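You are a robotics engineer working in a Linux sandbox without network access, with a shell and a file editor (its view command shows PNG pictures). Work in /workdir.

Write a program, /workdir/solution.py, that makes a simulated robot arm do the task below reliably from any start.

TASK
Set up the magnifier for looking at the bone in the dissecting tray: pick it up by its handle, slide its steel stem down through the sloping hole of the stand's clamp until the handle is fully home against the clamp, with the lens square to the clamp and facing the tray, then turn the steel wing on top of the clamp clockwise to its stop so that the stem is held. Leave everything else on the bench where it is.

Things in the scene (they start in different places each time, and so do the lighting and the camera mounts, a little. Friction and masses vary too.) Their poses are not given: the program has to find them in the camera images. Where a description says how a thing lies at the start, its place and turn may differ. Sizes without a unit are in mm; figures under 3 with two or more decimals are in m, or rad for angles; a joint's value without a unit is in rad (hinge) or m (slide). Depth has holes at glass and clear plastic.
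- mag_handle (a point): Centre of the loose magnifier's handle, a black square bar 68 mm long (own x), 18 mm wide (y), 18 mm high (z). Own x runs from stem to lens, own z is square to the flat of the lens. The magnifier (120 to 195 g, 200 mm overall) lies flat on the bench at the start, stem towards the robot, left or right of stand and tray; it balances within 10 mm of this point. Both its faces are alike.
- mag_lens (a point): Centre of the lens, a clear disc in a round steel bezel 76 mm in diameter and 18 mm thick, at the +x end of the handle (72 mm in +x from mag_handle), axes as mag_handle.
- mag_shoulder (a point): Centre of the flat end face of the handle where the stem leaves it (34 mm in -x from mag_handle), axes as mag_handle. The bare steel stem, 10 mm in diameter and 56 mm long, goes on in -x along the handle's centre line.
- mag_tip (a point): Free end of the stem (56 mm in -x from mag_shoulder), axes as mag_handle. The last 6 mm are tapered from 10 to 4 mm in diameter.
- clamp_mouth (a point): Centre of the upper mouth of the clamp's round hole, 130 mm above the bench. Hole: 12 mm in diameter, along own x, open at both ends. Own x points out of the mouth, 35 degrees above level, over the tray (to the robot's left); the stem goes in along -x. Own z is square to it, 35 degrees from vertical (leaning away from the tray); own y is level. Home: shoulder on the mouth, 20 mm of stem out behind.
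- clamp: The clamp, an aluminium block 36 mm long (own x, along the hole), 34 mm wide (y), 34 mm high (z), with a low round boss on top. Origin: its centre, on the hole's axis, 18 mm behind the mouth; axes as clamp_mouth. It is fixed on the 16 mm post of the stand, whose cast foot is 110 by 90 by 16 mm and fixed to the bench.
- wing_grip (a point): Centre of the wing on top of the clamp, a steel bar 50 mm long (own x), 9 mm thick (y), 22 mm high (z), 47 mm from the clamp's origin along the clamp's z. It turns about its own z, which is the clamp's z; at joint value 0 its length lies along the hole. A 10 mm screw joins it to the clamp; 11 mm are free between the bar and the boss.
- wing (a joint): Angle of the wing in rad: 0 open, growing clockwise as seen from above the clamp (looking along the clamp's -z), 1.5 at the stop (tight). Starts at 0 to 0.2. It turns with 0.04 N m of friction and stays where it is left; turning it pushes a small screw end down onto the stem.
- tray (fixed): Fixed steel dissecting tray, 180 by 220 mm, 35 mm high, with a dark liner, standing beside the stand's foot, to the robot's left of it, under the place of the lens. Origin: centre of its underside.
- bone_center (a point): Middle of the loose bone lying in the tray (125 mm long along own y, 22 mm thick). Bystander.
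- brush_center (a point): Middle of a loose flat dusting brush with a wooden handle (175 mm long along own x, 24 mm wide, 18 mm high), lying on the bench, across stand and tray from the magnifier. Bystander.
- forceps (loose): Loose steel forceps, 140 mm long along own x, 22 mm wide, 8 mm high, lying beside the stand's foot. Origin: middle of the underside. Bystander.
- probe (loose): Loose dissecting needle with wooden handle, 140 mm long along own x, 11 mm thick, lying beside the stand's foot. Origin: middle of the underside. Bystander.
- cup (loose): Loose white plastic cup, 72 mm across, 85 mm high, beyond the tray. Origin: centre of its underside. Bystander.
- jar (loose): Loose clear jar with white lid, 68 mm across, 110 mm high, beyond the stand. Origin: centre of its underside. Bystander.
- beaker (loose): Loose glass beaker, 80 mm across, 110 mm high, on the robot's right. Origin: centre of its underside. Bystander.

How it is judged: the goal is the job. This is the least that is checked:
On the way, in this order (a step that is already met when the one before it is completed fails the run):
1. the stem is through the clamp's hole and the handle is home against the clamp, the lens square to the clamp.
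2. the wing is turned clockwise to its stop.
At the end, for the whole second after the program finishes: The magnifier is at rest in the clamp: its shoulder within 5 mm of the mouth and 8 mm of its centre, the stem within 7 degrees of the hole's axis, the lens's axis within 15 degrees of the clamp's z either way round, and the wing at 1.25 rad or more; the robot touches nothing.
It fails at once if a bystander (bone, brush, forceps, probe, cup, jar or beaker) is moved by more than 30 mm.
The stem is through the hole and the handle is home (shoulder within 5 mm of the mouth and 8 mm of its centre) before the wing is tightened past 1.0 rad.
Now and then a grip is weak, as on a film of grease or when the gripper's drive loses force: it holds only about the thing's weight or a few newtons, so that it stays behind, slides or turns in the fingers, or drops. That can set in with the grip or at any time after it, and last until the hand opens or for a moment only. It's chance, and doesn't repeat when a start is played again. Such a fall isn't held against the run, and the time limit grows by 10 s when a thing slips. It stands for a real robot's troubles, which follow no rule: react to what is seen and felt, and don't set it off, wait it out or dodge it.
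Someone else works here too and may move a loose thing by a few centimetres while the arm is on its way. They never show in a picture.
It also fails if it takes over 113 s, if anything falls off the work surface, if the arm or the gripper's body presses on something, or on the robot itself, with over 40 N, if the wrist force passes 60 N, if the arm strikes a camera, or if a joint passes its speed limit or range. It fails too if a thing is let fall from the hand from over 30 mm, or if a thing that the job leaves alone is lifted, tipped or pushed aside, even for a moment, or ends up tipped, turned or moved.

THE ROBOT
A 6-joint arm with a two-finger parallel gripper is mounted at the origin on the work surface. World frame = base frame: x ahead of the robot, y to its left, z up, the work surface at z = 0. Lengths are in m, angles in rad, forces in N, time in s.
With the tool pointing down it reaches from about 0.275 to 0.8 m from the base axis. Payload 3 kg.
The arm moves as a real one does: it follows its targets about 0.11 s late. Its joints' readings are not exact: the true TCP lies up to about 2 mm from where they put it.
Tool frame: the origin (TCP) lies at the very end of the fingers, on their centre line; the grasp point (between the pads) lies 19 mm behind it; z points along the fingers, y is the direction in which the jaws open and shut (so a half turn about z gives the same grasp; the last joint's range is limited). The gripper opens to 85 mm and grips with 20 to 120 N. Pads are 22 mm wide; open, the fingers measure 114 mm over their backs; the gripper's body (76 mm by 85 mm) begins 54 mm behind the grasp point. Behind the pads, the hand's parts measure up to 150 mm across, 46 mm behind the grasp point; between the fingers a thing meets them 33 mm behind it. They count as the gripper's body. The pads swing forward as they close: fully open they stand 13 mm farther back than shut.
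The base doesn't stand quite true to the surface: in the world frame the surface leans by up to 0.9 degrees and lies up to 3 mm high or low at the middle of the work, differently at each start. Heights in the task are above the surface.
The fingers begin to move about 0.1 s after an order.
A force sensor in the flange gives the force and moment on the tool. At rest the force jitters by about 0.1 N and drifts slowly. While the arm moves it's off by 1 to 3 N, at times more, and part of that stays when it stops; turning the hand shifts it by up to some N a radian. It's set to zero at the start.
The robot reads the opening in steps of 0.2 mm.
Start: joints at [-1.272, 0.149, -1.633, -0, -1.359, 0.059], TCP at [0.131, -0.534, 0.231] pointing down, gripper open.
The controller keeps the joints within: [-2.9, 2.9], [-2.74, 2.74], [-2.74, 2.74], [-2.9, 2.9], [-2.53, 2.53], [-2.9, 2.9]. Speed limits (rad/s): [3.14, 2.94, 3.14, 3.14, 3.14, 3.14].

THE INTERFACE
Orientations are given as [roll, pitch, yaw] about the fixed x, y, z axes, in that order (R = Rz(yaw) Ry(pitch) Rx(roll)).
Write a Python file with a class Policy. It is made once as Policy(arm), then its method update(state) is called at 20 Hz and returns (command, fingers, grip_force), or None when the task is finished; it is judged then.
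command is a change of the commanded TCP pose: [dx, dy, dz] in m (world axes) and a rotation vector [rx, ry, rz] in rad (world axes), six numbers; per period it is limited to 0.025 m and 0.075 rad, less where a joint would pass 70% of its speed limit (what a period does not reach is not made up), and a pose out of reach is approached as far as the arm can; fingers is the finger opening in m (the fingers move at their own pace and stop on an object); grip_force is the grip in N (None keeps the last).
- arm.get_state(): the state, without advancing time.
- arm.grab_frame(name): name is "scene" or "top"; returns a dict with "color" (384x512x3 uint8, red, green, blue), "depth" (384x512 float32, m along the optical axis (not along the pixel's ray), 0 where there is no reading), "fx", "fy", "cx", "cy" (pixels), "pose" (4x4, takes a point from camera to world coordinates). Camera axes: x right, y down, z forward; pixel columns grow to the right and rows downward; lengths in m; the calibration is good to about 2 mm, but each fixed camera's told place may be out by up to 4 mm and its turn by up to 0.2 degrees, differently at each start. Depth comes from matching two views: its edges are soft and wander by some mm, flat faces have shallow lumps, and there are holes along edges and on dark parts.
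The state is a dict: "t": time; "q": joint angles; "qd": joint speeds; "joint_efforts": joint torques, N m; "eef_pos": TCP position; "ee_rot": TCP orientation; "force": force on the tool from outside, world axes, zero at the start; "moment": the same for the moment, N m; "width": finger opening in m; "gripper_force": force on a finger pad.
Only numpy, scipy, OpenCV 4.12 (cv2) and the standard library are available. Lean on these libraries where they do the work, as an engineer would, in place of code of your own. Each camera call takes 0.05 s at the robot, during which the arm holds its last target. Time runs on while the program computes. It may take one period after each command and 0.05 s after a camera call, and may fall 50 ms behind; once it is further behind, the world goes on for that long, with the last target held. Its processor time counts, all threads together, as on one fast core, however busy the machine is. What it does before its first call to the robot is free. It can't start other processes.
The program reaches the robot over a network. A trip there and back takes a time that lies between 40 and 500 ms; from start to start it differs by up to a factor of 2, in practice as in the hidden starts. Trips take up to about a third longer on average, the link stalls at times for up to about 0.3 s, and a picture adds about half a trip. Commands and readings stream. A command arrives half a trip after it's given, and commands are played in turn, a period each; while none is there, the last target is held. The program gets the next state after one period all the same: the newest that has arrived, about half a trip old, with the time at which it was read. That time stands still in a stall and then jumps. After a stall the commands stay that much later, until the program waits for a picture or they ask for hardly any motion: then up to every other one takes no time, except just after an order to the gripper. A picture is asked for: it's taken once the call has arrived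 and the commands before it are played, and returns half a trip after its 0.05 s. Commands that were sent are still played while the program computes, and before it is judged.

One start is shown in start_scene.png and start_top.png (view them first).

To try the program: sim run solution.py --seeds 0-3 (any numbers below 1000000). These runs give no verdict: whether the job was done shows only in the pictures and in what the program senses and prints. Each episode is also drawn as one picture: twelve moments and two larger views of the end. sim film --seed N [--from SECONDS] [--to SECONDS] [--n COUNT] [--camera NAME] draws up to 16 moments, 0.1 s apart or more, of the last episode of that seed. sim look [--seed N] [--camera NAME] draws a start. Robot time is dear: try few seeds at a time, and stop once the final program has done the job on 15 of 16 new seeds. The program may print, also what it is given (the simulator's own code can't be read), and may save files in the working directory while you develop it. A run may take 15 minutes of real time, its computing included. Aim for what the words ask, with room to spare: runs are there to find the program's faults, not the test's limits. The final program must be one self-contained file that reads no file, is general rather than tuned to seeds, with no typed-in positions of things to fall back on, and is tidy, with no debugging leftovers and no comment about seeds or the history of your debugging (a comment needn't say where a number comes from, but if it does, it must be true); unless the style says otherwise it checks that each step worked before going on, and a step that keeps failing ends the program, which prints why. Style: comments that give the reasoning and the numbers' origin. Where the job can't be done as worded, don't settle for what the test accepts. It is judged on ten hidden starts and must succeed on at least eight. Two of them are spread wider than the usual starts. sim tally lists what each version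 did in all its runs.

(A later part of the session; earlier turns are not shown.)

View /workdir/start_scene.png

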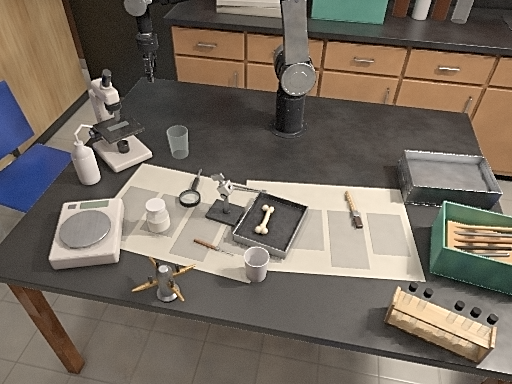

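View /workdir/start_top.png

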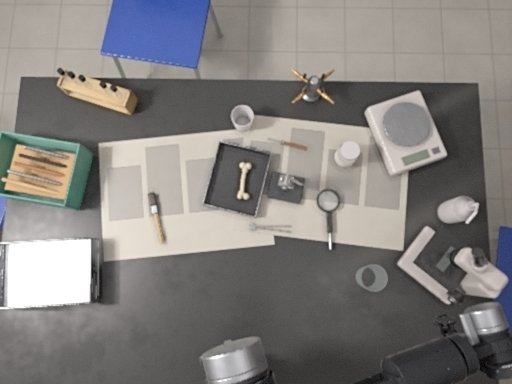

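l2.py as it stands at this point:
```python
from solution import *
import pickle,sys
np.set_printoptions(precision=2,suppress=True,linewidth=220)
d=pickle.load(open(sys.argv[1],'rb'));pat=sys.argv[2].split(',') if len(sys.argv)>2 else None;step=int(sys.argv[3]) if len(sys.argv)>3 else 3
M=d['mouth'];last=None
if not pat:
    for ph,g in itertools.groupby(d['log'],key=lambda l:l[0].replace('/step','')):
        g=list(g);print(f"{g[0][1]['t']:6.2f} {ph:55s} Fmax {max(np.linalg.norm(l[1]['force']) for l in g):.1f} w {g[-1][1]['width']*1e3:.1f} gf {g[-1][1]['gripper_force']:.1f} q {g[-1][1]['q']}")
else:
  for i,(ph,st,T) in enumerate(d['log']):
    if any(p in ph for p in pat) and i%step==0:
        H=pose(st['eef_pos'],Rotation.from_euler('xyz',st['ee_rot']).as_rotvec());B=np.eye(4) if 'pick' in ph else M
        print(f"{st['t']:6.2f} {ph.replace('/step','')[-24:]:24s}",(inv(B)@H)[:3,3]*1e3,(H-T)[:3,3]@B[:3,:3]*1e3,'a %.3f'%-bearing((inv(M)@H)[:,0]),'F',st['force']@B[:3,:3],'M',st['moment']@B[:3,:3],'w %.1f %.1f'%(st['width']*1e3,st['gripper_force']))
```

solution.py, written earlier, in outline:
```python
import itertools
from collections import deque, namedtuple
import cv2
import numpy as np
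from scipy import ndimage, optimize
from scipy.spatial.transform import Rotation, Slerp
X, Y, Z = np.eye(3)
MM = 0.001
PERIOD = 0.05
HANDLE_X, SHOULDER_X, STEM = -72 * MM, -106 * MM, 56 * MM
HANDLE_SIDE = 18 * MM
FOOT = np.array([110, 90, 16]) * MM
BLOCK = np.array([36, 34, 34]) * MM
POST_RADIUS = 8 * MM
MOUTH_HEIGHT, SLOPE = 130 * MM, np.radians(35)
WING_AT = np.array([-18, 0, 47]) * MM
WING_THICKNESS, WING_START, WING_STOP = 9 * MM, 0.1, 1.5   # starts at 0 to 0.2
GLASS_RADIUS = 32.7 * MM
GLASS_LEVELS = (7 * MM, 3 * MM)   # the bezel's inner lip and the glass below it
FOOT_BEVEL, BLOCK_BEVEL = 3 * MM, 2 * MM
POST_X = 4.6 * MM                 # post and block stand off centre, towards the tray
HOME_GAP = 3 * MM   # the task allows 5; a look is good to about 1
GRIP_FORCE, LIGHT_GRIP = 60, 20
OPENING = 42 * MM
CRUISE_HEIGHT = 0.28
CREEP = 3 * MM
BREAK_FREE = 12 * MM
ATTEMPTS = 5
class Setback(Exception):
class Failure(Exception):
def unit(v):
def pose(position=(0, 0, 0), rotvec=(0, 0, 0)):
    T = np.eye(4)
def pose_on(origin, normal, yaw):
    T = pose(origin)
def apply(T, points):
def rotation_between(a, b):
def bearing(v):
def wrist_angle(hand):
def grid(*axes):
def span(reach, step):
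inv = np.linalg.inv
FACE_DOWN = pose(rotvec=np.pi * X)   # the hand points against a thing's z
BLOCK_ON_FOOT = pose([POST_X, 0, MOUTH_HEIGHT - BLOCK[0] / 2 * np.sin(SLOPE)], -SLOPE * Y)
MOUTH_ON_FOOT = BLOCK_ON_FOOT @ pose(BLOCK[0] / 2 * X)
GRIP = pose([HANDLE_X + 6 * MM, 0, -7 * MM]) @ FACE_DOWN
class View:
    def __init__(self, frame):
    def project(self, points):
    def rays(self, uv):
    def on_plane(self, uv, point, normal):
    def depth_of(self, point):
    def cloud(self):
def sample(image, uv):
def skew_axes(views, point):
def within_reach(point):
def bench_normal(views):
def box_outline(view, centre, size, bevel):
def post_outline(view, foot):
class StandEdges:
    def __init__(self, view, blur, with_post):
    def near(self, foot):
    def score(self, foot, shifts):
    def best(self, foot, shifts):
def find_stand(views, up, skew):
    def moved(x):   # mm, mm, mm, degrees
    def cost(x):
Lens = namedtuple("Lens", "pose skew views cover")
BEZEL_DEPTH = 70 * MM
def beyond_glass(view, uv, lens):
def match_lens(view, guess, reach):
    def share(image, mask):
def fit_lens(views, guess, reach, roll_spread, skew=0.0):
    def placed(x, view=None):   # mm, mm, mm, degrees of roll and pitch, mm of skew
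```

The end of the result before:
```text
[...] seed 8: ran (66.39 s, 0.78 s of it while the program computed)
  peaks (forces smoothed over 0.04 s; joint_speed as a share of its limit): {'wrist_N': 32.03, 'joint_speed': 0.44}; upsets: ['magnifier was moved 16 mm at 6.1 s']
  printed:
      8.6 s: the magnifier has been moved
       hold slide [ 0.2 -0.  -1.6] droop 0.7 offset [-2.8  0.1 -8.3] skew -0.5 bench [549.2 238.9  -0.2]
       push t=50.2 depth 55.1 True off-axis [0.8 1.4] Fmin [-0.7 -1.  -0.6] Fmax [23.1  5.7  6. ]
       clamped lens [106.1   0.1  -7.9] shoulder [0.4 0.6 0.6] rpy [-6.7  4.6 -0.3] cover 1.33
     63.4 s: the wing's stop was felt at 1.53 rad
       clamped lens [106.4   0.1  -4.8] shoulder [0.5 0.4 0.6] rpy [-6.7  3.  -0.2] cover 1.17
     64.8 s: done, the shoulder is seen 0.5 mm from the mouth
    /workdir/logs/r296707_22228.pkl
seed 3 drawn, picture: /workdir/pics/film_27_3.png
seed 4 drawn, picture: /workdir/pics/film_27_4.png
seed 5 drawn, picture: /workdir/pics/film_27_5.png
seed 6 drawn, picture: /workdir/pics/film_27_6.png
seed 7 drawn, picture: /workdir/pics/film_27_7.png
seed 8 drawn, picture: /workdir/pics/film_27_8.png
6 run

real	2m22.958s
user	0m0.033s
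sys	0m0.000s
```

```bash
cd /workdir; python3 l2.py logs/r301082_22171.pkl tighten 2 | tail -62; python3 l2.py logs/r296707_22228.pkl turn_wing,tighten/open 3 | tail -22
```

```bash
cd /workdir; cat > t3.py <<'E'
import solution as S
from solution import *
import pickle,glob
np.set_printoptions(precision=1,suppress=True,linewidth=200)
def inhand():
  out=[]
  for fn in sorted(glob.glob('logs/r*.pkl')):
    d=pickle.load(open(fn,'rb'));fr=d['fr']
    for i in range(0,len(fr),2):
        st=fr[i+1][2];H=pose(st['eef_pos'],Rotation.from_euler('xyz',st['ee_rot']).as_rotvec())
        vs=[View(fr[i+j][1]) for j in(0,1)]
        off=(d['foot']@MOUTH_ON_FOOT-d['mouth'])[:3,3]
        if .015<st['width']<.019 and H[2,3]>.15: out.append((fn,'hand',vs,pose(off)@H@inv(GRIP),d))
        elif H[2,3]>.15 and H[2,2]>-.9: out.append((fn,'clamp',vs,d['foot']@MOUTH_ON_FOOT@pose([.106,0,-.007],[0,.055,0]),d))
  return out
if __name__=='__main__':
  tiles=[]
  for fn,kind,vs,G,d in inhand():
    l=fit_lens(vs,G,.03,20,d['skew']);T=inv(G)@l.pose
    print(fn,kind,T[:3,3]*1e3,Rotation.from_matrix(T[:3,:3]).as_euler('xyz',degrees=True),'%.2f'%l.cover,'yaw %.0f'%np.degrees(bearing(G[:,0])))
    if any(k in fn for k in('296707','319357')):
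      col=[]
      for v,a in zip(vs,skew_axes(vs,G[:3,3])):
        T=pose(a*l.skew)@l.pose
        u,w=v.project(T[:3,3]).astype(int);off=np.array([u-18,w-18]);sl=np.s_[w-18:w+19,u-18:u+19]
        img=cv2.cvtColor(cv2.resize(np.clip(v.grey[sl]*1.4,0,255).astype(np.uint8),None,fx=7,fy=7,interpolation=cv2.INTER_CUBIC),8)
        dd=v.depth[sl];im2=cv2.applyColorMap(np.clip((dd-v.depth_of(T[:3,3]))/.3*255+128,0,255).astype(np.uint8),cv2.COLORMAP_TURBO);im2[dd==0]=255;im2=cv2.resize(im2,None,fx=7,fy=7,interpolation=0)
        t=np.linspace(0,6.28,70)
        for z,c in zip(GLASS_LEVELS,((0,0,255),(255,0,0))):
            for q in v.project(apply(T,np.c_[GLASS_RADIUS*np.cos(t),GLASS_RADIUS*np.sin(t),z+0*t])):
              for I in(img,im2): cv2.circle(I,tuple(((q-off+.5)*7).astype(int)),1,c,-1)
        col+=[img,im2]
      tiles.append(np.vstack(col))
  cv2.imwrite('pics/l.png',np.hstack(tiles))
E
python3 t3.py
```

View /workdir/pics/l.png

```text
 63.46 tighten/turn_wing        [-17.91   0.41  39.19] [ 0.29 -0.56 -1.08] a 0.781 F [0.11 6.53 6.04] M [ 0.71 -0.01 -0.06] w 12.1 2.2
 63.56 tighten/turn_wing        [-17.9    0.41  39.18] [ 0.26 -0.6  -1.12] a 0.831 F [1.08 7.45 6.21] M [ 0.73 -0.05 -0.09] w 12.1 2.2
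 63.66 tighten/turn_wing        [-17.91   0.41  39.19] [ 0.21 -0.64 -1.16] a 0.882 F [0.14 7.61 6.57] M [ 0.72 -0.02 -0.1 ] w 12.1 2.1
 63.76 tighten/turn_wing        [-17.91   0.41  39.19] [ 0.18 -0.67 -1.2 ] a 0.932 F [0.86 7.68 6.51] M [ 0.74 -0.04 -0.09] w 12.1 2.2
 63.86 tighten/turn_wing        [-17.91   0.42  39.19] [ 0.13 -0.72 -1.25] a 0.982 F [0.93 7.89 6.81] M [ 0.8  -0.04 -0.08] w 12.1 2.2
 63.95 tighten/turn_wing        [-17.9    0.42  39.18] [ 0.09 -0.76 -1.3 ] a 1.027 F [1.01 7.8  5.11] M [ 0.84 -0.06 -0.08] w 12.1 2.2
 64.05 tighten/turn_wing        [-17.9    0.43  39.18] [ 0.05 -0.8  -1.33] a 1.078 F [0.5  8.3  5.47] M [ 0.89 -0.01 -0.09] w 12.1 2.3
 64.16 tighten/turn_wing        [-17.9    0.54  39.06] [-0.   -0.73 -1.48] a 1.132 F [3.77 7.78 7.38] M [ 0.69 -0.38 -0.08] w 12.1 2.7
 64.26 tighten/turn_wing        [-17.9    0.64  38.98] [-0.1  -0.68 -1.64] a 1.182 F [4.92 6.76 7.9 ] M [ 0.58 -0.71 -0.05] w 12.1 3.3
 64.36 tighten/turn_wing        [-17.9    0.65  38.98] [-0.21 -0.72 -1.73] a 1.232 F [5.26 7.4  8.28] M [ 0.67 -0.74 -0.05] w 12.1 3.5
 64.46 tighten/turn_wing        [-17.89   0.66  38.98] [-0.31 -0.77 -1.81] a 1.282 F [5.3  7.62 8.18] M [ 0.8  -0.8  -0.03] w 12.1 3.8
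 64.56 tighten/turn_wing        [-17.88   0.68  38.97] [-0.43 -0.83 -1.9 ] a 1.332 F [6.84 9.03 8.18] M [ 0.95 -0.91 -0.05] w 12.1 4.1
 64.66 tighten/turn_wing        [-17.87   0.69  38.97] [-0.57 -0.9  -2.  ] a 1.382 F [ 7.18 10.02  8.62] M [ 1.08 -1.02 -0.03] w 12.1 4.4
 64.76 tighten/turn_wing        [-17.86   0.71  38.97] [-0.71 -0.99 -2.11] a 1.432 F [ 7.34 10.42  9.63] M [ 1.25 -1.12  0.  ] w 12.1 4.8
 64.86 tighten/turn_wing        [-17.84   0.72  38.96] [-0.87 -1.08 -2.23] a 1.483 F [ 9.23 10.76  9.63] M [ 1.38 -1.28  0.03] w 12.1 5.1
 64.95 tighten/open/wait        [-17.83   0.74  38.96] [0. 0. 0.] a 1.525 F [ 9.62 11.13  9.51] M [ 1.5  -1.4   0.05] w 12.1 5.4
 65.06 tighten/open/wait        [-17.84   0.82  38.88] [-0.02  0.09 -0.08] a 1.552 F [11.68  8.43 13.85] M [ 1.04 -1.79  0.05] w 12.1 6.0
 65.16 tighten/open/wait        [-17.84   0.83  38.88] [-0.01  0.09 -0.08] a 1.567 F [12.26  9.27 14.68] M [ 1.11 -1.8   0.04] w 12.1 6.1
 65.25 tighten/open/wait        [-17.84   0.83  38.88] [-0.01  0.09 -0.08] a 1.579 F [12.    9.27 13.91] M [ 1.13 -1.83  0.06] w 12.1 6.2
 65.36 tighten/open/wait        [-17.83   0.83  38.88] [-0.    0.09 -0.08] a 1.592 F [12.04  9.21 14.09] M [ 1.16 -1.88  0.07] w 12.1 6.3
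 65.46 tighten/open/wait        [-17.72   0.75  38.79] [ 0.1   0.01 -0.17] a 1.588 F [6.6  7.77 7.48] M [ 0.92 -0.89  0.02] w 12.1 3.7
 65.56 tighten/open/wait        [-17.8    0.66  38.76] [ 0.02 -0.07 -0.2 ] a 1.551 F [-0.21  3.57  2.16] M [ 0.15  0.46 -0.1 ] w 21.6 0.0
 65.66 tighten/open/wait        [-17.8    0.66  38.76] [ 0.03 -0.08 -0.2 ] a 1.539 F [0.08 3.68 1.79] M [ 0.15  0.43 -0.11] w 36.5 0.0
 65.76 tighten/go/move          [-17.79   0.66  38.77] [ 0.04 -0.08 -0.68] a 1.536 F [-0.03  3.33  2.21] M [ 0.15  0.44 -0.08] w 42.0 0.0
 65.86 tighten/go/move          [-17.8    0.66  38.77] [ 0.04 -0.07 -3.65] a 1.536 F [-0.45  3.78  2.25] M [ 0.14  0.46 -0.09] w 42.0 0.0
 65.96 tighten/go/move          [-17.8    0.66  38.76] [  0.05  -0.06 -10.72] a 1.536 F [-0.39  3.64  2.25] M [ 0.16  0.45 -0.09] w 42.0 0.0
 66.06 tighten/go/move          [-17.8    0.66  38.76] [  0.07  -0.05 -21.28] a 1.536 F [-0.49  3.58  2.11] M [ 0.15  0.46 -0.1 ] w 42.0 0.0
 66.15 tighten/go/move          [-17.8    0.66  38.76] [  0.09  -0.03 -33.2 ] a 1.536 F [-0.38  3.8   2.17] M [ 0.15  0.46 -0.09] w 42.0 0.0
 66.26 tighten/go/move          [-17.79   0.66  38.77] [  0.12  -0.01 -45.16] a 1.536 F [-0.38  3.94  2.24] M [ 0.16  0.46 -0.09] w 42.0 0.0
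 66.36 tighten/go/move          [-17.79   0.66  38.76] [  0.14   0.01 -56.36] a 1.536 F [-0.33  3.75  2.25] M [ 0.16  0.46 -0.1 ] w 42.0 0.0
 66.46 tighten/go/move          [-16.95   2.32  39.3 ] [  0.99   1.68 -64.2 ] a 1.536 F [-0.49  3.55  0.76] M [ 0.15  0.46 -0.08] w 42.0 0.0
 66.56 tighten/go/move          [-15.66   3.16  46.78] [  2.29   2.53 -61.  ] a 1.534 F [0.24 2.93 0.12] M [ 0.12  0.4  -0.07] w 42.0 0.0
 66.66 tighten/go/move          [-16.28   1.63  60.29] [  1.67   1.   -48.61] a 1.533 F [-0.35  3.08  0.85] M [ 0.1   0.41 -0.09] w 42.0 0.0
 66.76 tighten/go/wait          [-16.73   0.68  74.11] [  1.22   0.05 -34.85] a 1.533 F [-0.18  3.5   1.43] M [ 0.13  0.42 -0.1 ] w 42.0 0.0
 66.85 tighten/go/wait          [-17.22   0.49  85.76] [  0.74  -0.14 -23.2 ] a 1.534 F [0.31 3.35 1.71] M [ 0.11  0.42 -0.08] w 42.0 0.0
 66.96 tighten/go/wait          [-17.63   0.4   97.62] [  0.32  -0.23 -11.34] a 1.534 F [0.32 3.28 1.3 ] M [ 0.12  0.38 -0.11] w 42.0 0.0
 67.06 tighten/go/wait          [-17.86   0.3  105.16] [ 0.1  -0.33 -3.8 ] a 1.535 F [-0.4   3.15  1.63] M [ 0.12  0.43 -0.09] w 42.0 0.0
 67.16 tighten/go/wait          [-17.99   0.37 108.63] [-0.03 -0.26 -0.33] a 1.535 F [0.57 3.13 2.34] M [ 0.13  0.41 -0.1 ] w 42.0 0.0
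 67.26 tighten/go/wait          [-18.     0.57 109.34] [-0.04 -0.06  0.38] a 1.535 F [-0.02  2.79  1.74] M [ 0.11  0.43 -0.08] w 42.0 0.0
 67.36 tighten/go/wait          [-17.97   0.7  109.35] [-0.01  0.07  0.39] a 1.535 F [0.2  2.7  1.53] M [ 0.11  0.41 -0.07] w 42.0 0.0
 67.46 tighten/go/wait          [-17.97   0.74 109.35] [-0.02  0.11  0.39] a 1.535 F [0.04 2.46 1.55] M [ 0.11  0.41 -0.08] w 42.0 0.0
 67.56 tighten/go/wait          [-17.98   0.75 109.35] [-0.02  0.12  0.39] a 1.535 F [0.17 2.73 1.53] M [ 0.11  0.41 -0.07] w 42.0 0.0
 67.66 tighten/go/wait          [-17.98   0.75 109.35] [-0.02  0.12  0.39] a 1.535 F [-0.17  2.61  1.23] M [ 0.1   0.41 -0.09] w 42.0 0.0
 67.76 tighten/go/wait          [-17.99   0.76 109.35] [-0.03  0.12  0.39] a 1.535 F [0.34 2.59 1.57] M [ 0.1   0.41 -0.08] w 42.0 0.0
 67.86 tighten/go/wait          [-17.98   0.75 109.36] [-0.03  0.12  0.4 ] a 1.535 F [0.38 2.83 1.36] M [ 0.08  0.4  -0.08] w 42.0 0.0
 67.96 tighten/go/wait          [-17.89   0.37 109.75] [ 0.07 -0.26  0.79] a 1.535 F [0.47 3.25 1.19] M [ 0.1   0.37 -0.1 ] w 42.0 0.0
 68.06 tighten/go/wait          [-17.85   0.23 109.9 ] [ 0.1  -0.4   0.94] a 1.535 F [0.73 3.27 1.08] M [ 0.12  0.39 -0.1 ] w 42.0 0.0
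 68.15 tighten/go/wait          [-17.85   0.23 109.89] [ 0.1  -0.4   0.94] a 1.535 F [0.73 3.44 1.23] M [ 0.12  0.39 -0.12] w 42.0 0.0
 68.26 tighten/go/wait          [-17.85   0.23 109.89] [ 0.1  -0.4   0.94] a 1.535 F [0.65 3.18 1.04] M [ 0.12  0.39 -0.11] w 42.0 0.0
 68.36 tighten/go/wait          [-17.85   0.23 109.9 ] [ 0.1  -0.4   0.94] a 1.535 F [0.55 3.4  1.27] M [ 0.12  0.4  -0.11] w 42.0 0.0
 68.46 tighten/go/wait          [-17.85   0.23 109.89] [ 0.1  -0.4   0.94] a 1.535 F [0.82 3.5  1.38] M [ 0.13  0.39 -0.11] w 42.0 0.0
 68.56 tighten/go/wait          [-17.85   0.23 109.9 ] [ 0.1  -0.4   0.94] a 1.535 F [0.57 3.39 1.08] M [ 0.12  0.4  -0.11] w 42.0 0.0
 68.66 tighten/go/wait          [-17.85   0.23 109.89] [ 0.1  -0.4   0.94] a 1.535 F [0.73 3.4  1.2 ] M [ 0.12  0.39 -0.11] w 42.0 0.0
 68.76 tighten/go/move          [-17.85   0.23 109.89] [ 0.   -0.01  0.01] a 1.535 F [0.8  3.55 1.29] M [ 0.12  0.4  -0.1 ] w 42.0 0.0
 68.86 tighten/go/move          [-17.86   0.23 109.89] [ 0.02 -0.07  0.16] a 1.535 F [0.81 3.58 0.97] M [ 0.13  0.38 -0.11] w 42.0 0.0
 68.95 tighten/go/move          [-17.85   0.23 109.9 ] [ 0.05 -0.2   0.47] a 1.535 F [0.91 3.46 1.21] M [ 0.12  0.39 -0.11] w 42.0 0.0
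 69.06 tighten/go/move          [-17.86   0.23 109.9 ] [ 0.08 -0.33  0.78] a 1.535 F [0.74 3.26 1.15] M [ 0.13  0.4  -0.11] w 42.0 0.0
 69.16 tighten/go/move          [-17.85   0.23 109.89] [ 0.1  -0.39  0.92] a 1.535 F [0.55 3.31 1.05] M [ 0.13  0.39 -0.11] w 42.0 0.0
 69.25 tighten/go/wait          [-17.85   0.23 109.89] [ 0.1  -0.4   0.93] a 1.535 F [0.73 3.42 1.04] M [ 0.12  0.39 -0.11] w 42.0 0.0
 69.36 tighten/go/wait          [-17.85   0.23 109.89] [ 0.1  -0.4   0.94] a 1.535 F [0.66 3.32 1.26] M [ 0.12  0.4  -0.11] w 42.0 0.0
 69.46 tighten/go/wait          [-17.85   0.23 109.89] [ 0.1  -0.4   0.94] a 1.535 F [0.72 3.41 1.23] M [ 0.12  0.39 -0.1 ] w 42.0 0.0
 69.55 tighten/go/wait          [-17.85   0.23 109.9 ] [ 0.1  -0.4   0.94] a 1.531 F [0.98 3.83 1.09] M [ 0.13  0.38 -0.12] w 42.0 0.0
 58.68 tighten/turn_wing        [-17.85   0.67  39.  ] [ 0.46 -0.54 -1.32] a 0.781 F [ 1.14 -2.17 -0.12] M [0.82 0.37 0.05] w 12.1 1.7
 58.83 tighten/turn_wing        [-17.85   0.68  38.99] [ 0.46 -0.53 -1.32] a 0.856 F [ 0.93 -1.38 -0.98] M [0.89 0.38 0.04] w 12.1 1.7
 58.98 tighten/turn_wing        [-17.83   0.69  38.98] [ 0.48 -0.52 -1.33] a 0.931 F [ 2.56 -1.92 -1.77] M [0.95 0.27 0.03] w 12.1 1.9
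 59.13 tighten/turn_wing        [-17.81   0.85  38.83] [ 0.5  -0.36 -1.49] a 1.006 F [ 3.65 -1.95  2.94] M [ 0.81 -0.13  0.03] w 12.1 2.4
 59.28 tighten/turn_wing        [-17.82   0.88  38.82] [ 0.5  -0.36 -1.54] a 1.081 F [ 4.09 -0.62  3.06] M [ 1.04 -0.13  0.04] w 12.1 2.5
 59.43 tighten/turn_wing        [-17.8    0.91  38.8 ] [ 0.52 -0.38 -1.59] a 1.156 F [3.33 0.94 1.3 ] M [ 1.27 -0.18  0.06] w 12.1 2.8
 59.58 tighten/turn_wing        [-17.79   0.94  38.78] [ 0.55 -0.45 -1.64] a 1.231 F [3.58 2.48 1.05] M [ 1.55 -0.31  0.08] w 12.1 3.2
 59.73 tighten/turn_wing        [-17.76   1.08  38.66] [ 0.58 -0.42 -1.84] a 1.306 F [6.26 1.21 4.79] M [ 1.37 -0.84  0.08] w 12.1 4.2
 59.88 tighten/turn_wing        [-17.74   1.12  38.65] [ 0.55 -0.53 -1.97] a 1.381 F [6.88 4.46 5.54] M [ 1.77 -0.95  0.09] w 12.1 4.5
 60.03 tighten/turn_wing        [-17.71   1.15  38.63] [ 0.53 -0.68 -2.1 ] a 1.456 F [7.8  5.47 4.08] M [ 2.  -1.2  0.1] w 12.1 5.0
 60.18 tighten/turn_wing        [-17.67   1.23  38.54] [ 0.49 -0.8  -2.33] a 1.526 F [10.13  4.36  8.15] M [ 1.67 -1.72  0.12] w 12.1 6.0
 60.33 tighten/turn_wing        [-17.6    1.31  38.53] [ 0.43 -0.93 -2.54] a 1.558 F [11.88  4.2   7.98] M [ 1.66 -1.88  0.13] w 12.1 6.4
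 60.48 tighten/turn_wing        [-17.48   1.43  38.53] [ 0.39 -1.01 -2.75] a 1.578 F [12.76  4.22  8.57] M [ 1.68 -2.22  0.14] w 12.1 7.3
 60.63 tighten/turn_wing        [-17.37   1.53  38.53] [ 0.31 -1.11 -2.96] a 1.596 F [14.21  5.29  8.72] M [ 1.69 -2.54  0.18] w 12.1 8.2
 60.78 tighten/turn_wing        [-17.25   1.65  38.53] [ 0.22 -1.2  -3.19] a 1.614 F [15.95  4.87  9.31] M [ 1.6  -2.82  0.18] w 12.1 8.9
 60.93 tighten/turn_wing        [-17.     1.73  38.47] [ 0.24 -1.32 -3.51] a 1.632 F [15.48  5.27 11.26] M [ 1.64 -2.66  0.18] w 12.1 8.5
 61.08 tighten/turn_wing        [-16.87   1.91  38.42] [ 0.12 -1.32 -3.89] a 1.650 F [18.06  1.8  14.8 ] M [ 1.09 -3.08  0.18] w 12.1 9.5
 61.23 tighten/open/wait        [-16.76   2.    38.44] [0. 0. 0.] a 1.668 F [17.03  0.96 13.48] M [ 0.84 -3.14  0.27] w 12.1 12.6
 61.38 tighten/open/wait        [-16.6    2.1   38.56] [0.16 0.1  0.11] a 1.685 F [13.06 -2.7   6.87] M [ 0.15 -2.3   0.44] w 12.1 17.9
 61.53 tighten/open/wait        [-16.52   2.16  38.61] [0.24 0.16 0.17] a 1.703 F [11.1  -5.42  3.69] M [-0.35 -1.89  0.63] w 12.1 24.5
 61.68 tighten/open/wait        [-16.45   2.2   38.67] [0.31 0.2  0.23] a 1.720 F [ 7.54 -7.53  0.58] M [-0.75 -1.47  0.83] w 12.1 31.1
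 61.83 tighten/open/wait        [-16.42   2.14  38.6 ] [0.34 0.14 0.16] a 1.681 F [-0.98 -4.64 -2.1 ] M [-0.02  0.41 -0.05] w 21.8 0.0
```

```text
logs/r264855_22207.pkl hand [ 1.6  0.2 -1.7] [-0.5  0.4 -0. ] 0.96 yaw 74
logs/r264855_22207.pkl clamp [-0.5  0.4 -1.4] [ 0.  -0.3 -0. ] 1.05 yaw 74
logs/r264855_22207.pkl clamp [0.  0.2 1.5] [-0.8 -1.2  0. ] 1.27 yaw 74
logs/r282055_22039.pkl hand [ 4.3  0.4 -1.2] [ 0.3 -1.  -0. ] 0.79 yaw 70
logs/r282055_22039.pkl clamp [-0.4  1.8 -1.3] [-3.1 -0.1  0. ] 1.44 yaw 70
logs/r282055_22039.pkl clamp [-0.8  1.8  0.8] [-2.5 -1.9  0. ] 1.26 yaw 70
logs/r288433_22032.pkl hand [ 1.7 -0.1 -0.2] [-0.2 -1.2  0. ] 1.04 yaw 69
logs/r288433_22032.pkl clamp [ 0.6  1.1 -1. ] [-2.  -0.2  0. ] 1.25 yaw 69
logs/r288433_22032.pkl clamp [0.3 0.8 1.6] [-1.2 -1.8  0. ] 0.96 yaw 69
logs/r292749_22159.pkl hand [3.  0.2 1.8] [-0.  -0.2  0. ] 1.17 yaw 82
logs/r292749_22159.pkl clamp [ 0.3  0.9 -1.7] [-2.5 -0.1  0. ] 0.93 yaw 82
logs/r292749_22159.pkl clamp [2.1 1.6 2.3] [-1.5 -1.6  0. ] 0.99 yaw 82
logs/r293098_22150.pkl hand [ 0.2 -0.4 -0.8] [-1.3 -1.1  0. ] 0.92 yaw 76
logs/r293098_22150.pkl clamp [ 0.  -0.8 -1. ] [-1.  -0.3  0. ] 1.23 yaw 76
logs/r293098_22150.pkl clamp [ 0.2 -0.8  2.1] [-1.5 -0.9  0. ] 1.28 yaw 76
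logs/r296707_22228.pkl hand [0.4 0.9 1.3] [1.  0.6 0. ] 0.75 yaw 87
logs/r296707_22228.pkl clamp [ 0.1  0.1 -0.8] [-6.9  1.5 -0.1] 1.34 yaw 87
logs/r296707_22228.pkl clamp [0.3 0.1 2.2] [-6.7 -0.2  0. ] 1.21 yaw 87
logs/r301082_22171.pkl hand [-2.7  2.2 -2. ] [-1.  -0.5  0. ] 1.03 yaw 77
logs/r301082_22171.pkl hand [-2.9  2.4 -1.9] [-0.4 -0.   0. ] 1.17 yaw 77
logs/r301082_22171.pkl hand [-2.   1.6 -1.5] [-0.3 -0.8  0. ] 1.19 yaw 77
logs/r301082_22171.pkl clamp [-0.3  1.4 -0.5] [ 0.5 -0.6 -0. ] 0.88 yaw 77
logs/r301082_22171.pkl clamp [-0.4 -0.   1.3] [-3.  -0.9  0. ] 0.95 yaw 77
logs/r308160_22029.pkl hand [ 3.8  1.3 -3.9] [-0.2  0.1 -0. ] 1.41 yaw 90
logs/r308160_22029.pkl clamp [ 1.2  1.8 -0.8] [ 0.4 -0.1 -0. ] 1.13 yaw 90
logs/r308160_22029.pkl clamp [-0.1  1.9  1.1] [-0.5 -1.3  0. ] 1.17 yaw 90
logs/r319357_22197.pkl hand [ 3.6  2.1 -1.7] [-0.4 -1.5  0. ] 1.05 yaw 71
logs/r319357_22197.pkl hand [ 3.2  2.2 -1.7] [-0. -1.  0.] 1.08 yaw 71
logs/r319357_22197.pkl hand [ 3.   2.4 -1.7] [ 0.2 -0.3 -0. ] 0.91 yaw 71
logs/r319357_22197.pkl clamp [-0.7  0.2 -0.9] [ 5.5 -0.7 -0. ] 1.34 yaw 71
logs/r319357_22197.pkl clamp [-1.   0.4  1.2] [ 4.9 -2.6 -0.1] 1.46 yaw 71
```

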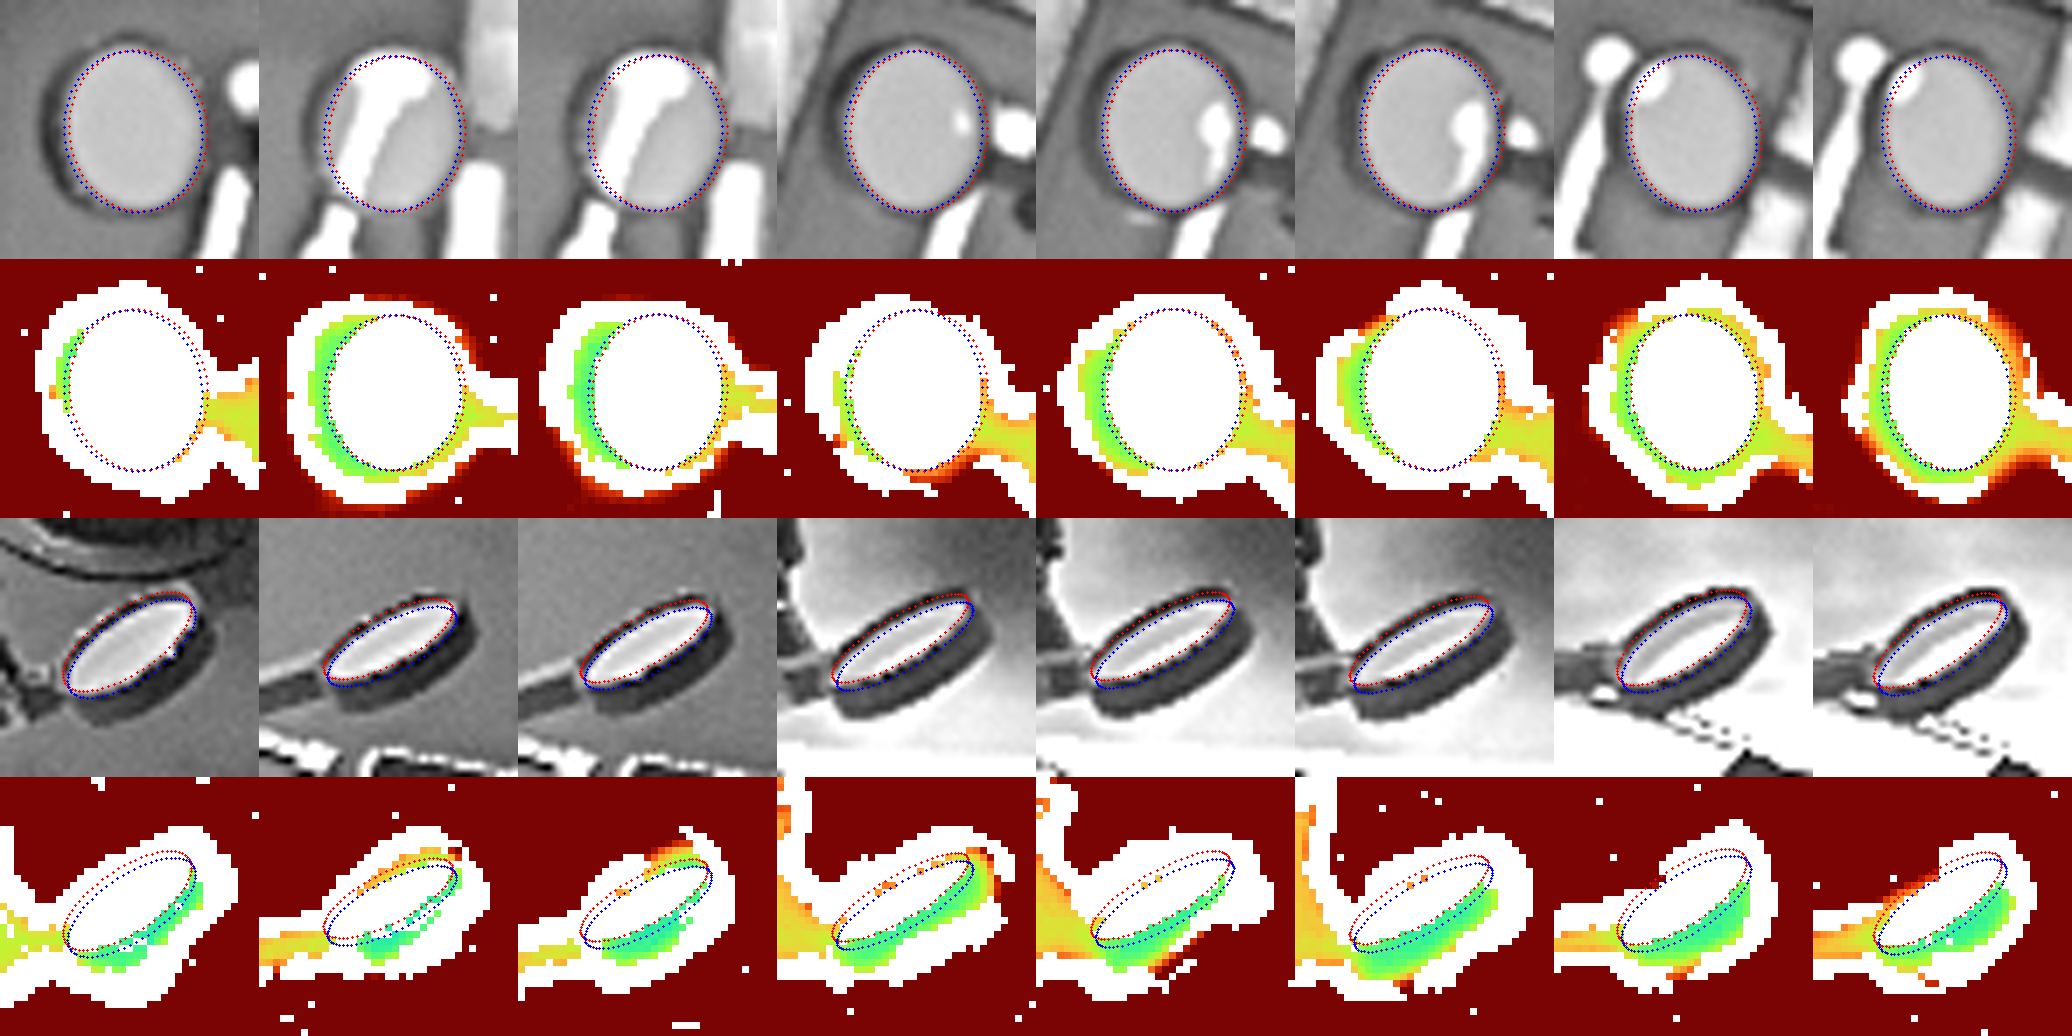

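```bash
cd /workdir; python3 l2.py logs/r319357_22197.pkl | head -32;  python3 l2.py logs/r319357_22197.pkl pick/close,pick/go,recover 2 | sed -n 20,50p;  python3 l2.py logs/r296707_22228.pkl let_go 1 | head -24
```

```text
  0.00 mount/move                                              Fmax 2.3 w 42.0 gf 0.0 q [-1.04 -0.21 -1.92  0.   -1.43 -0.24]
  2.94 mount/pick/travel/go/move                               Fmax 4.8 w 42.0 gf 0.0 q [ 0.49  0.13 -1.83  0.   -1.19  0.94]
  6.14 mount/pick/travel/go/wait                               Fmax 3.8 w 42.0 gf 0.0 q [ 0.49  0.29 -1.91  0.   -0.95  0.94]
  7.09 mount/pick/descend                                      Fmax 5.0 w 42.0 gf 2.2 q [ 0.49  0.34 -1.92  0.   -0.9   0.94]
 14.50 mount/pick/go/move                                      Fmax 29.3 w 42.0 gf 0.0 q [ 0.49  0.33 -1.92  0.   -0.91  0.94]
 15.70 mount/pick/go/wait                                      Fmax 2.8 w 42.0 gf 0.0 q [ 0.49  0.33 -1.92  0.   -0.91  0.94]
 16.55 mount/pick/close/wait                                   Fmax 8.2 w 16.4 gf 60.7 q [ 0.49  0.33 -1.92  0.   -0.91  0.94]
 17.55 mount/pick/go/move                                      Fmax 3.2 w 16.7 gf 48.5 q [ 0.49  0.33 -1.92  0.   -0.91  0.94]
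 18.45 mount/pick/go/wait                                      Fmax 3.1 w 17.7 gf 11.9 q [ 0.49  0.31 -1.91  0.   -0.94  0.94]
 18.70 mount/recover/wait                                      Fmax 2.9 w 0.0 gf 0.0 q [ 0.49  0.29 -1.91  0.   -0.95  0.94]
 19.00 mount/recover/put_back/descend                          Fmax 2.7 w 0.0 gf 0.0 q [ 0.49  0.29 -1.91  0.   -0.95  0.94]
 19.05 mount/recover/open/wait                                 Fmax 3.1 w 34.6 gf 0.0 q [ 0.49  0.29 -1.91  0.   -0.95  0.94]
 19.90 mount/recover/move                                      Fmax 3.5 w 42.0 gf 0.0 q [ 0.49  0.29 -1.91  0.   -0.95  0.94]
 20.70 mount/recover/travel/go/move                            Fmax 4.8 w 42.0 gf 0.0 q [ 0.76 -0.27 -1.92  0.   -1.48  0.64]
 22.80 mount/recover/travel/go/wait                            Fmax 5.4 w 42.0 gf 0.0 q [ 0.99 -0.4  -2.03 -0.   -1.51  0.54]
 23.80 mount/pick/travel/go/move                               Fmax 4.6 w 42.0 gf 0.0 q [ 0.5   0.13 -1.82 -0.   -1.2   0.96]
 27.62 mount/pick/travel/go/wait                               Fmax 3.3 w 42.0 gf 0.0 q [ 0.5   0.29 -1.91  0.   -0.96  0.96]
 28.52 mount/pick/descend                                      Fmax 6.0 w 42.0 gf 3.0 q [ 0.5   0.34 -1.92  0.   -0.9   0.96]
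 36.92 mount/pick/go/move                                      Fmax 30.6 w 42.0 gf 0.0 q [ 0.5   0.33 -1.92  0.   -0.91  0.96]
 38.12 mount/pick/go/wait                                      Fmax 3.4 w 42.0 gf 0.0 q [ 0.5   0.33 -1.92  0.   -0.91  0.96]
 38.92 mount/pick/close/wait                                   Fmax 8.4 w 16.4 gf 60.6 q [ 0.5   0.33 -1.91  0.   -0.91  0.96]
 39.92 mount/pick/go/move                                      Fmax 3.5 w 16.4 gf 60.5 q [ 0.5   0.33 -1.91  0.   -0.91  0.96]
 40.83 mount/pick/go/wait                                      Fmax 3.9 w 16.4 gf 60.5 q [ 0.5   0.3  -1.91  0.   -0.95  0.96]
 41.23 mount/insert/travel/go/move                             Fmax 6.1 w 16.4 gf 60.5 q [-0.31  0.17 -1.59  0.61 -1.4  -1.66]
 46.73 mount/insert/travel/go/wait                             Fmax 6.9 w 16.4 gf 60.5 q [-0.36  0.24 -1.66  0.63 -1.32 -1.78]
 47.73 mount/insert/go/move                                    Fmax 5.6 w 16.4 gf 60.5 q [-0.36  0.25 -1.66  0.63 -1.32 -1.78]
 50.35 mount/insert/go/wait                                    Fmax 6.0 w 16.4 gf 60.5 q [-0.38  0.26 -1.65  0.6  -1.32 -1.79]
 50.75 mount/insert/push/push                                  Fmax 18.6 w 16.4 gf 60.6 q [-0.39  0.27 -1.64  0.6  -1.32 -1.81]
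 54.20 mount/insert/go/move                                    Fmax 18.9 w 16.4 gf 60.6 q [-0.38  0.27 -1.64  0.6  -1.32 -1.79]
 55.50 mount/insert/go/wait                                    Fmax 5.9 w 16.4 gf 60.6 q [-0.36  0.25 -1.64  0.6  -1.32 -1.77]
 55.95 mount/insert/go/move                                    Fmax 5.8 w 16.4 gf 60.5 q [-0.36  0.25 -1.64  0.6  -1.32 -1.77]
 58.44 mount/insert/go/wait                                    Fmax 6.0 w 16.4 gf 60.5 q [-0.39  0.26 -1.64  0.61 -1.33 -1.8 ]
 16.40 mount/pick/go/wait       [466.61 214.25   6.88] [ 0.08 -0.85  1.38] a 1.662 F [ 2.18 -1.06  0.6 ] M [-0.03 -0.05  0.02] w 42.0 0.0
 16.50 mount/pick/go/wait       [466.43 214.16   6.27] [-0.1  -0.95  0.77] a 1.662 F [ 2.6  -0.37  0.86] M [-0.02 -0.08  0.03] w 42.0 0.0
 16.60 mount/pick/close/wait    [466.34 214.17   5.99] [-0.19 -0.94  0.49] a 1.662 F [ 3.07 -0.7   0.4 ] M [-0.03 -0.09  0.  ] w 42.0 0.0
 16.70 mount/pick/close/wait    [466.12 214.63   5.88] [-0.42 -0.48  0.37] a 1.662 F [ 2.89 -0.59  0.59] M [-0.03 -0.08  0.02] w 42.0 0.0
 16.80 mount/pick/close/wait    [466.04 214.78   5.82] [-0.49 -0.33  0.32] a 1.661 F [ 2.83 -0.89  0.35] M [-0.02 -0.09  0.01] w 42.0 0.0
 16.90 mount/pick/close/wait    [465.81 215.11   5.73] [-0.72  0.01  0.22] a 1.663 F [ 2.09 -1.26  0.08] M [-0.03 -0.06  0.01] w 42.0 0.0
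 17.00 mount/pick/close/wait    [465.81 215.13   5.71] [-0.73  0.02  0.2 ] a 1.663 F [ 1.95 -0.91  0.11] M [-0.04 -0.06  0.02] w 42.0 0.0
 17.10 mount/pick/close/wait    [465.81 215.13   5.7 ] [-0.72  0.02  0.2 ] a 1.663 F [ 1.97 -1.12 -0.03] M [-0.03 -0.06  0.02] w 42.0 0.0
 17.20 mount/pick/close/wait    [465.81 215.13   5.69] [-0.72  0.02  0.19] a 1.663 F [ 1.85 -1.01 -0.05] M [-0.03 -0.05  0.02] w 29.9 0.0
 17.30 mount/pick/close/wait    [466.02 215.24   5.91] [-0.51  0.13  0.41] a 1.663 F [ 2.7  -0.43  7.69] M [-0.06 -0.02  0.  ] w 16.4 61.3
 17.40 mount/pick/close/wait    [466.16 215.31   5.94] [-0.37  0.2   0.44] a 1.663 F [ 2.02 -0.7   2.4 ] M [-0.06 -0.01  0.  ] w 16.4 60.7
 17.50 mount/pick/close/wait    [466.16 215.31   5.94] [-0.37  0.21  0.44] a 1.663 F [ 2.08 -0.81  2.06] M [-0.05 -0.02  0.01] w 16.4 60.7
 17.60 mount/pick/go/move       [466.16 215.31   5.94] [-0.38  0.2   0.23] a 1.663 F [ 2.16 -1.13  2.13] M [-0.07 -0.01  0.01] w 16.4 60.7
 17.70 mount/pick/go/move       [466.16 215.31   5.94] [-0.39  0.2  -1.  ] a 1.663 F [ 1.95 -0.67  2.04] M [-0.04 -0.01  0.01] w 16.4 60.7
 17.80 mount/pick/go/move       [466.16 215.31   5.94] [-0.42  0.19 -3.95] a 1.663 F [ 1.92 -0.77  2.05] M [-0.05 -0.02  0.01] w 16.4 60.7
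 17.90 mount/pick/go/move       [466.16 215.31   5.94] [-0.46  0.17 -8.35] a 1.663 F [ 2.01 -0.69  1.92] M [-0.04 -0.02  0.01] w 16.4 60.7
 18.00 mount/pick/go/move       [466.16 215.31   5.94] [ -0.51   0.16 -13.24] a 1.663 F [ 1.87 -0.7   2.2 ] M [-0.04 -0.02 -0.  ] w 16.4 60.7
 18.10 mount/pick/go/move       [466.16 215.31   5.94] [ -0.55   0.14 -17.52] a 1.663 F [ 1.84 -0.83  2.12] M [-0.06 -0.02  0.01] w 16.4 60.7
 18.20 mount/pick/go/move       [466.16 215.31   5.94] [ -0.58   0.13 -20.29] a 1.663 F [ 2.18 -0.79  1.99] M [-0.05 -0.02  0.01] w 16.4 60.7
 18.30 mount/pick/go/move       [466.16 215.31   5.93] [ -0.59   0.13 -21.39] a 1.663 F [ 1.81 -1.02  1.95] M [-0.05 -0.02  0.01] w 16.4 60.7
 18.40 mount/pick/go/move       [465.94 215.2    6.32] [ -0.81   0.01 -21.18] a 1.663 F [ 2.   -0.76 -1.58] M [-0.01 -0.07  0.02] w 16.7 48.5
 18.50 mount/pick/go/wait       [465.09 214.75  10.34] [ -1.66  -0.44 -17.16] a 1.664 F [ 1.95 -1.07 -1.85] M [-0.03 -0.06  0.02] w 17.7 15.1
 18.60 mount/pick/go/wait       [465.9  215.19  16.91] [ -0.85   0.   -10.59] a 1.664 F [ 2.37 -0.96 -1.67] M [-0.04 -0.1   0.02] w 17.7 13.4
 18.70 mount/recover/wait       [ 193.35  186.58 -270.62] [-2.46  0.22 -4.12] a 1.663 F [-0.45 -1.78 -0.83] M [-0.06 -0.01  0.05] w 17.7 7.8
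 18.80 mount/recover/wait       [ 195.64  186.38 -267.75] [-0.16  0.02 -1.25] a 1.662 F [ 0.36 -2.69 -0.26] M [-0.07 -0.03  0.06] w 3.5 0.0
 18.90 mount/recover/wait       [ 196.41  186.45 -266.54] [ 0.6   0.08 -0.04] a 1.662 F [-0.23 -2.65  0.51] M [-0.06  0.01  0.07] w 0.0 0.0
 19.00 recover/put_back/descend [ 196.38  186.59 -266.31] [1.6  0.23 1.67] a 1.663 F [ 0.1  -2.71  0.2 ] M [-0.06  0.    0.05] w 0.0 0.0
 19.10 mount/recover/open/wait  [ 196.33  186.65 -266.27] [1.56 0.28 1.71] a 1.663 F [-0.04 -3.06  0.35] M [-0.06 -0.01  0.06] w 0.0 0.0
 19.20 mount/recover/open/wait  [ 196.31  186.67 -266.26] [1.53 0.31 1.72] a 1.663 F [-0.15 -2.95  0.13] M [-0.07 -0.    0.09] w 0.0 0.0
 19.30 mount/recover/open/wait  [ 196.3   186.69 -266.25] [1.52 0.32 1.73] a 1.663 F [-0.19 -2.91 -0.18] M [-0.05 -0.01  0.06] w 0.0 0.0
 19.40 mount/recover/open/wait  [ 196.29  186.69 -266.24] [1.52 0.33 1.73] a 1.663 F [ 0.02 -2.78  0.05] M [-0.06 -0.    0.07] w 0.0 0.0
 50.17 mount/let_go/open/wait   [41.08 -0.   -7.23] [0. 0. 0.] a -0.003 F [27.51 -0.75  1.48] M [ 0.73 -3.53 -0.31] w 16.4 62.1
 50.22 mount/let_go/open/wait   [41.08  0.   -7.22] [-0.    0.01  0.01] a -0.003 F [27.5  -0.91  1.53] M [ 0.68 -3.55 -0.31] w 16.4 62.0
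 50.27 mount/let_go/open/wait   [41.08  0.01 -7.21] [-0.    0.01  0.01] a -0.003 F [28.04 -1.34  1.16] M [ 0.64 -3.57 -0.31] w 16.4 62.0
 50.32 mount/let_go/open/wait   [41.07  0.01 -7.21] [-0.    0.01  0.02] a -0.003 F [27.91 -1.45  0.84] M [ 0.58 -3.61 -0.29] w 16.4 62.0
 50.37 mount/let_go/open/wait   [41.07  0.02 -7.21] [-0.    0.02  0.02] a -0.003 F [27.99 -1.47  0.58] M [ 0.56 -3.61 -0.3 ] w 16.4 62.0
 50.42 mount/let_go/open/wait   [41.07  0.02 -7.2 ] [-0.01  0.02  0.03] a -0.003 F [28.29 -1.71  0.7 ] M [ 0.52 -3.64 -0.3 ] w 16.4 62.0
 50.47 mount/let_go/open/wait   [41.07  0.03 -7.2 ] [-0.01  0.03  0.03] a -0.003 F [28.33 -1.9   0.5 ] M [ 0.49 -3.67 -0.29] w 16.4 61.9
 50.52 mount/let_go/open/wait   [41.07  0.03 -7.19] [-0.01  0.03  0.04] a -0.003 F [28.5  -2.17  0.59] M [ 0.44 -3.68 -0.28] w 16.4 61.9
 50.57 mount/let_go/open/wait   [41.07  0.04 -7.19] [-0.01  0.04  0.04] a -0.003 F [28.45 -2.48 -0.11] M [ 0.42 -3.7  -0.29] w 16.4 61.9
 50.62 mount/let_go/open/wait   [41.07  0.04 -7.18] [-0.01  0.04  0.04] a -0.003 F [28.62 -2.63  0.24] M [ 0.38 -3.73 -0.28] w 16.4 61.9
 50.67 mount/let_go/open/wait   [41.07  0.06 -7.17] [-0.01  0.06  0.05] a -0.003 F [27.65 -3.46 -0.07] M [ 0.2  -3.55 -0.27] w 16.4 61.8
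 50.72 mount/let_go/open/wait   [40.71 -0.09 -7.02] [-0.37 -0.09  0.21] a -0.003 F [ 1.87 -6.86 -3.2 ] M [-0.19  0.65  0.01] w 18.8 0.0
 50.77 mount/let_go/open/wait   [40.62 -0.23 -6.76] [-0.46 -0.23  0.47] a -0.003 F [ 4.87 -4.86 -2.22] M [-0.04  0.38  0.01] w 26.0 0.0
 50.82 mount/let_go/open/wait   [40.65 -0.36 -6.65] [-0.43 -0.36  0.58] a -0.003 F [ 5.02 -5.01 -2.2 ] M [-0.02  0.37  0.02] w 33.5 0.0
 50.87 mount/let_go/go/move     [40.66 -0.4  -6.61] [-0.41 -0.4   0.53] a -0.004 F [ 4.9  -4.95 -2.02] M [-0.03  0.36  0.03] w 40.7 0.0
 50.92 mount/let_go/go/move     [40.67 -0.41 -6.61] [-0.4  -0.41  0.12] a -0.004 F [ 4.87 -4.79 -2.3 ] M [-0.02  0.36  0.01] w 42.0 0.0
 50.97 mount/let_go/go/move     [40.67 -0.41 -6.62] [-0.38 -0.41 -0.91] a -0.004 F [ 4.87 -4.75 -2.38] M [-0.02  0.36  0.02] w 42.0 0.0
 51.02 mount/let_go/go/move     [40.67 -0.41 -6.61] [-0.35 -0.41 -2.84] a -0.004 F [ 4.89 -4.92 -2.6 ] M [-0.03  0.34  0.03] w 42.0 0.0
 51.07 mount/let_go/go/move     [40.68 -0.41 -6.62] [-0.3  -0.41 -5.84] a -0.004 F [ 4.92 -4.83 -2.46] M [-0.02  0.35  0.02] w 42.0 0.0
 51.12 mount/let_go/go/move     [40.68 -0.41 -6.61] [-0.24 -0.4  -9.91] a -0.004 F [ 4.87 -4.8  -2.18] M [-0.02  0.36  0.01] w 42.0 0.0
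 51.17 mount/let_go/go/move     [40.68 -0.41 -6.61] [ -0.17  -0.4  -14.88] a -0.004 F [ 4.57 -4.95 -2.4 ] M [-0.03  0.35  0.03] w 42.0 0.0
 51.22 mount/let_go/go/move     [40.68 -0.41 -6.61] [ -0.08  -0.4  -20.47] a -0.004 F [ 4.42 -5.04 -2.34] M [-0.03  0.34  0.02] w 42.0 0.0
 51.27 mount/let_go/go/move     [40.68 -0.41 -6.61] [  0.01  -0.4  -26.38] a -0.004 F [ 4.72 -5.1  -2.56] M [-0.02  0.35  0.02] w 42.0 0.0
 51.32 mount/let_go/go/move     [40.68 -0.41 -6.62] [  0.1   -0.39 -32.39] a -0.004 F [ 4.94 -4.96 -2.25] M [-0.03  0.35  0.03] w 42.0 0.0
```

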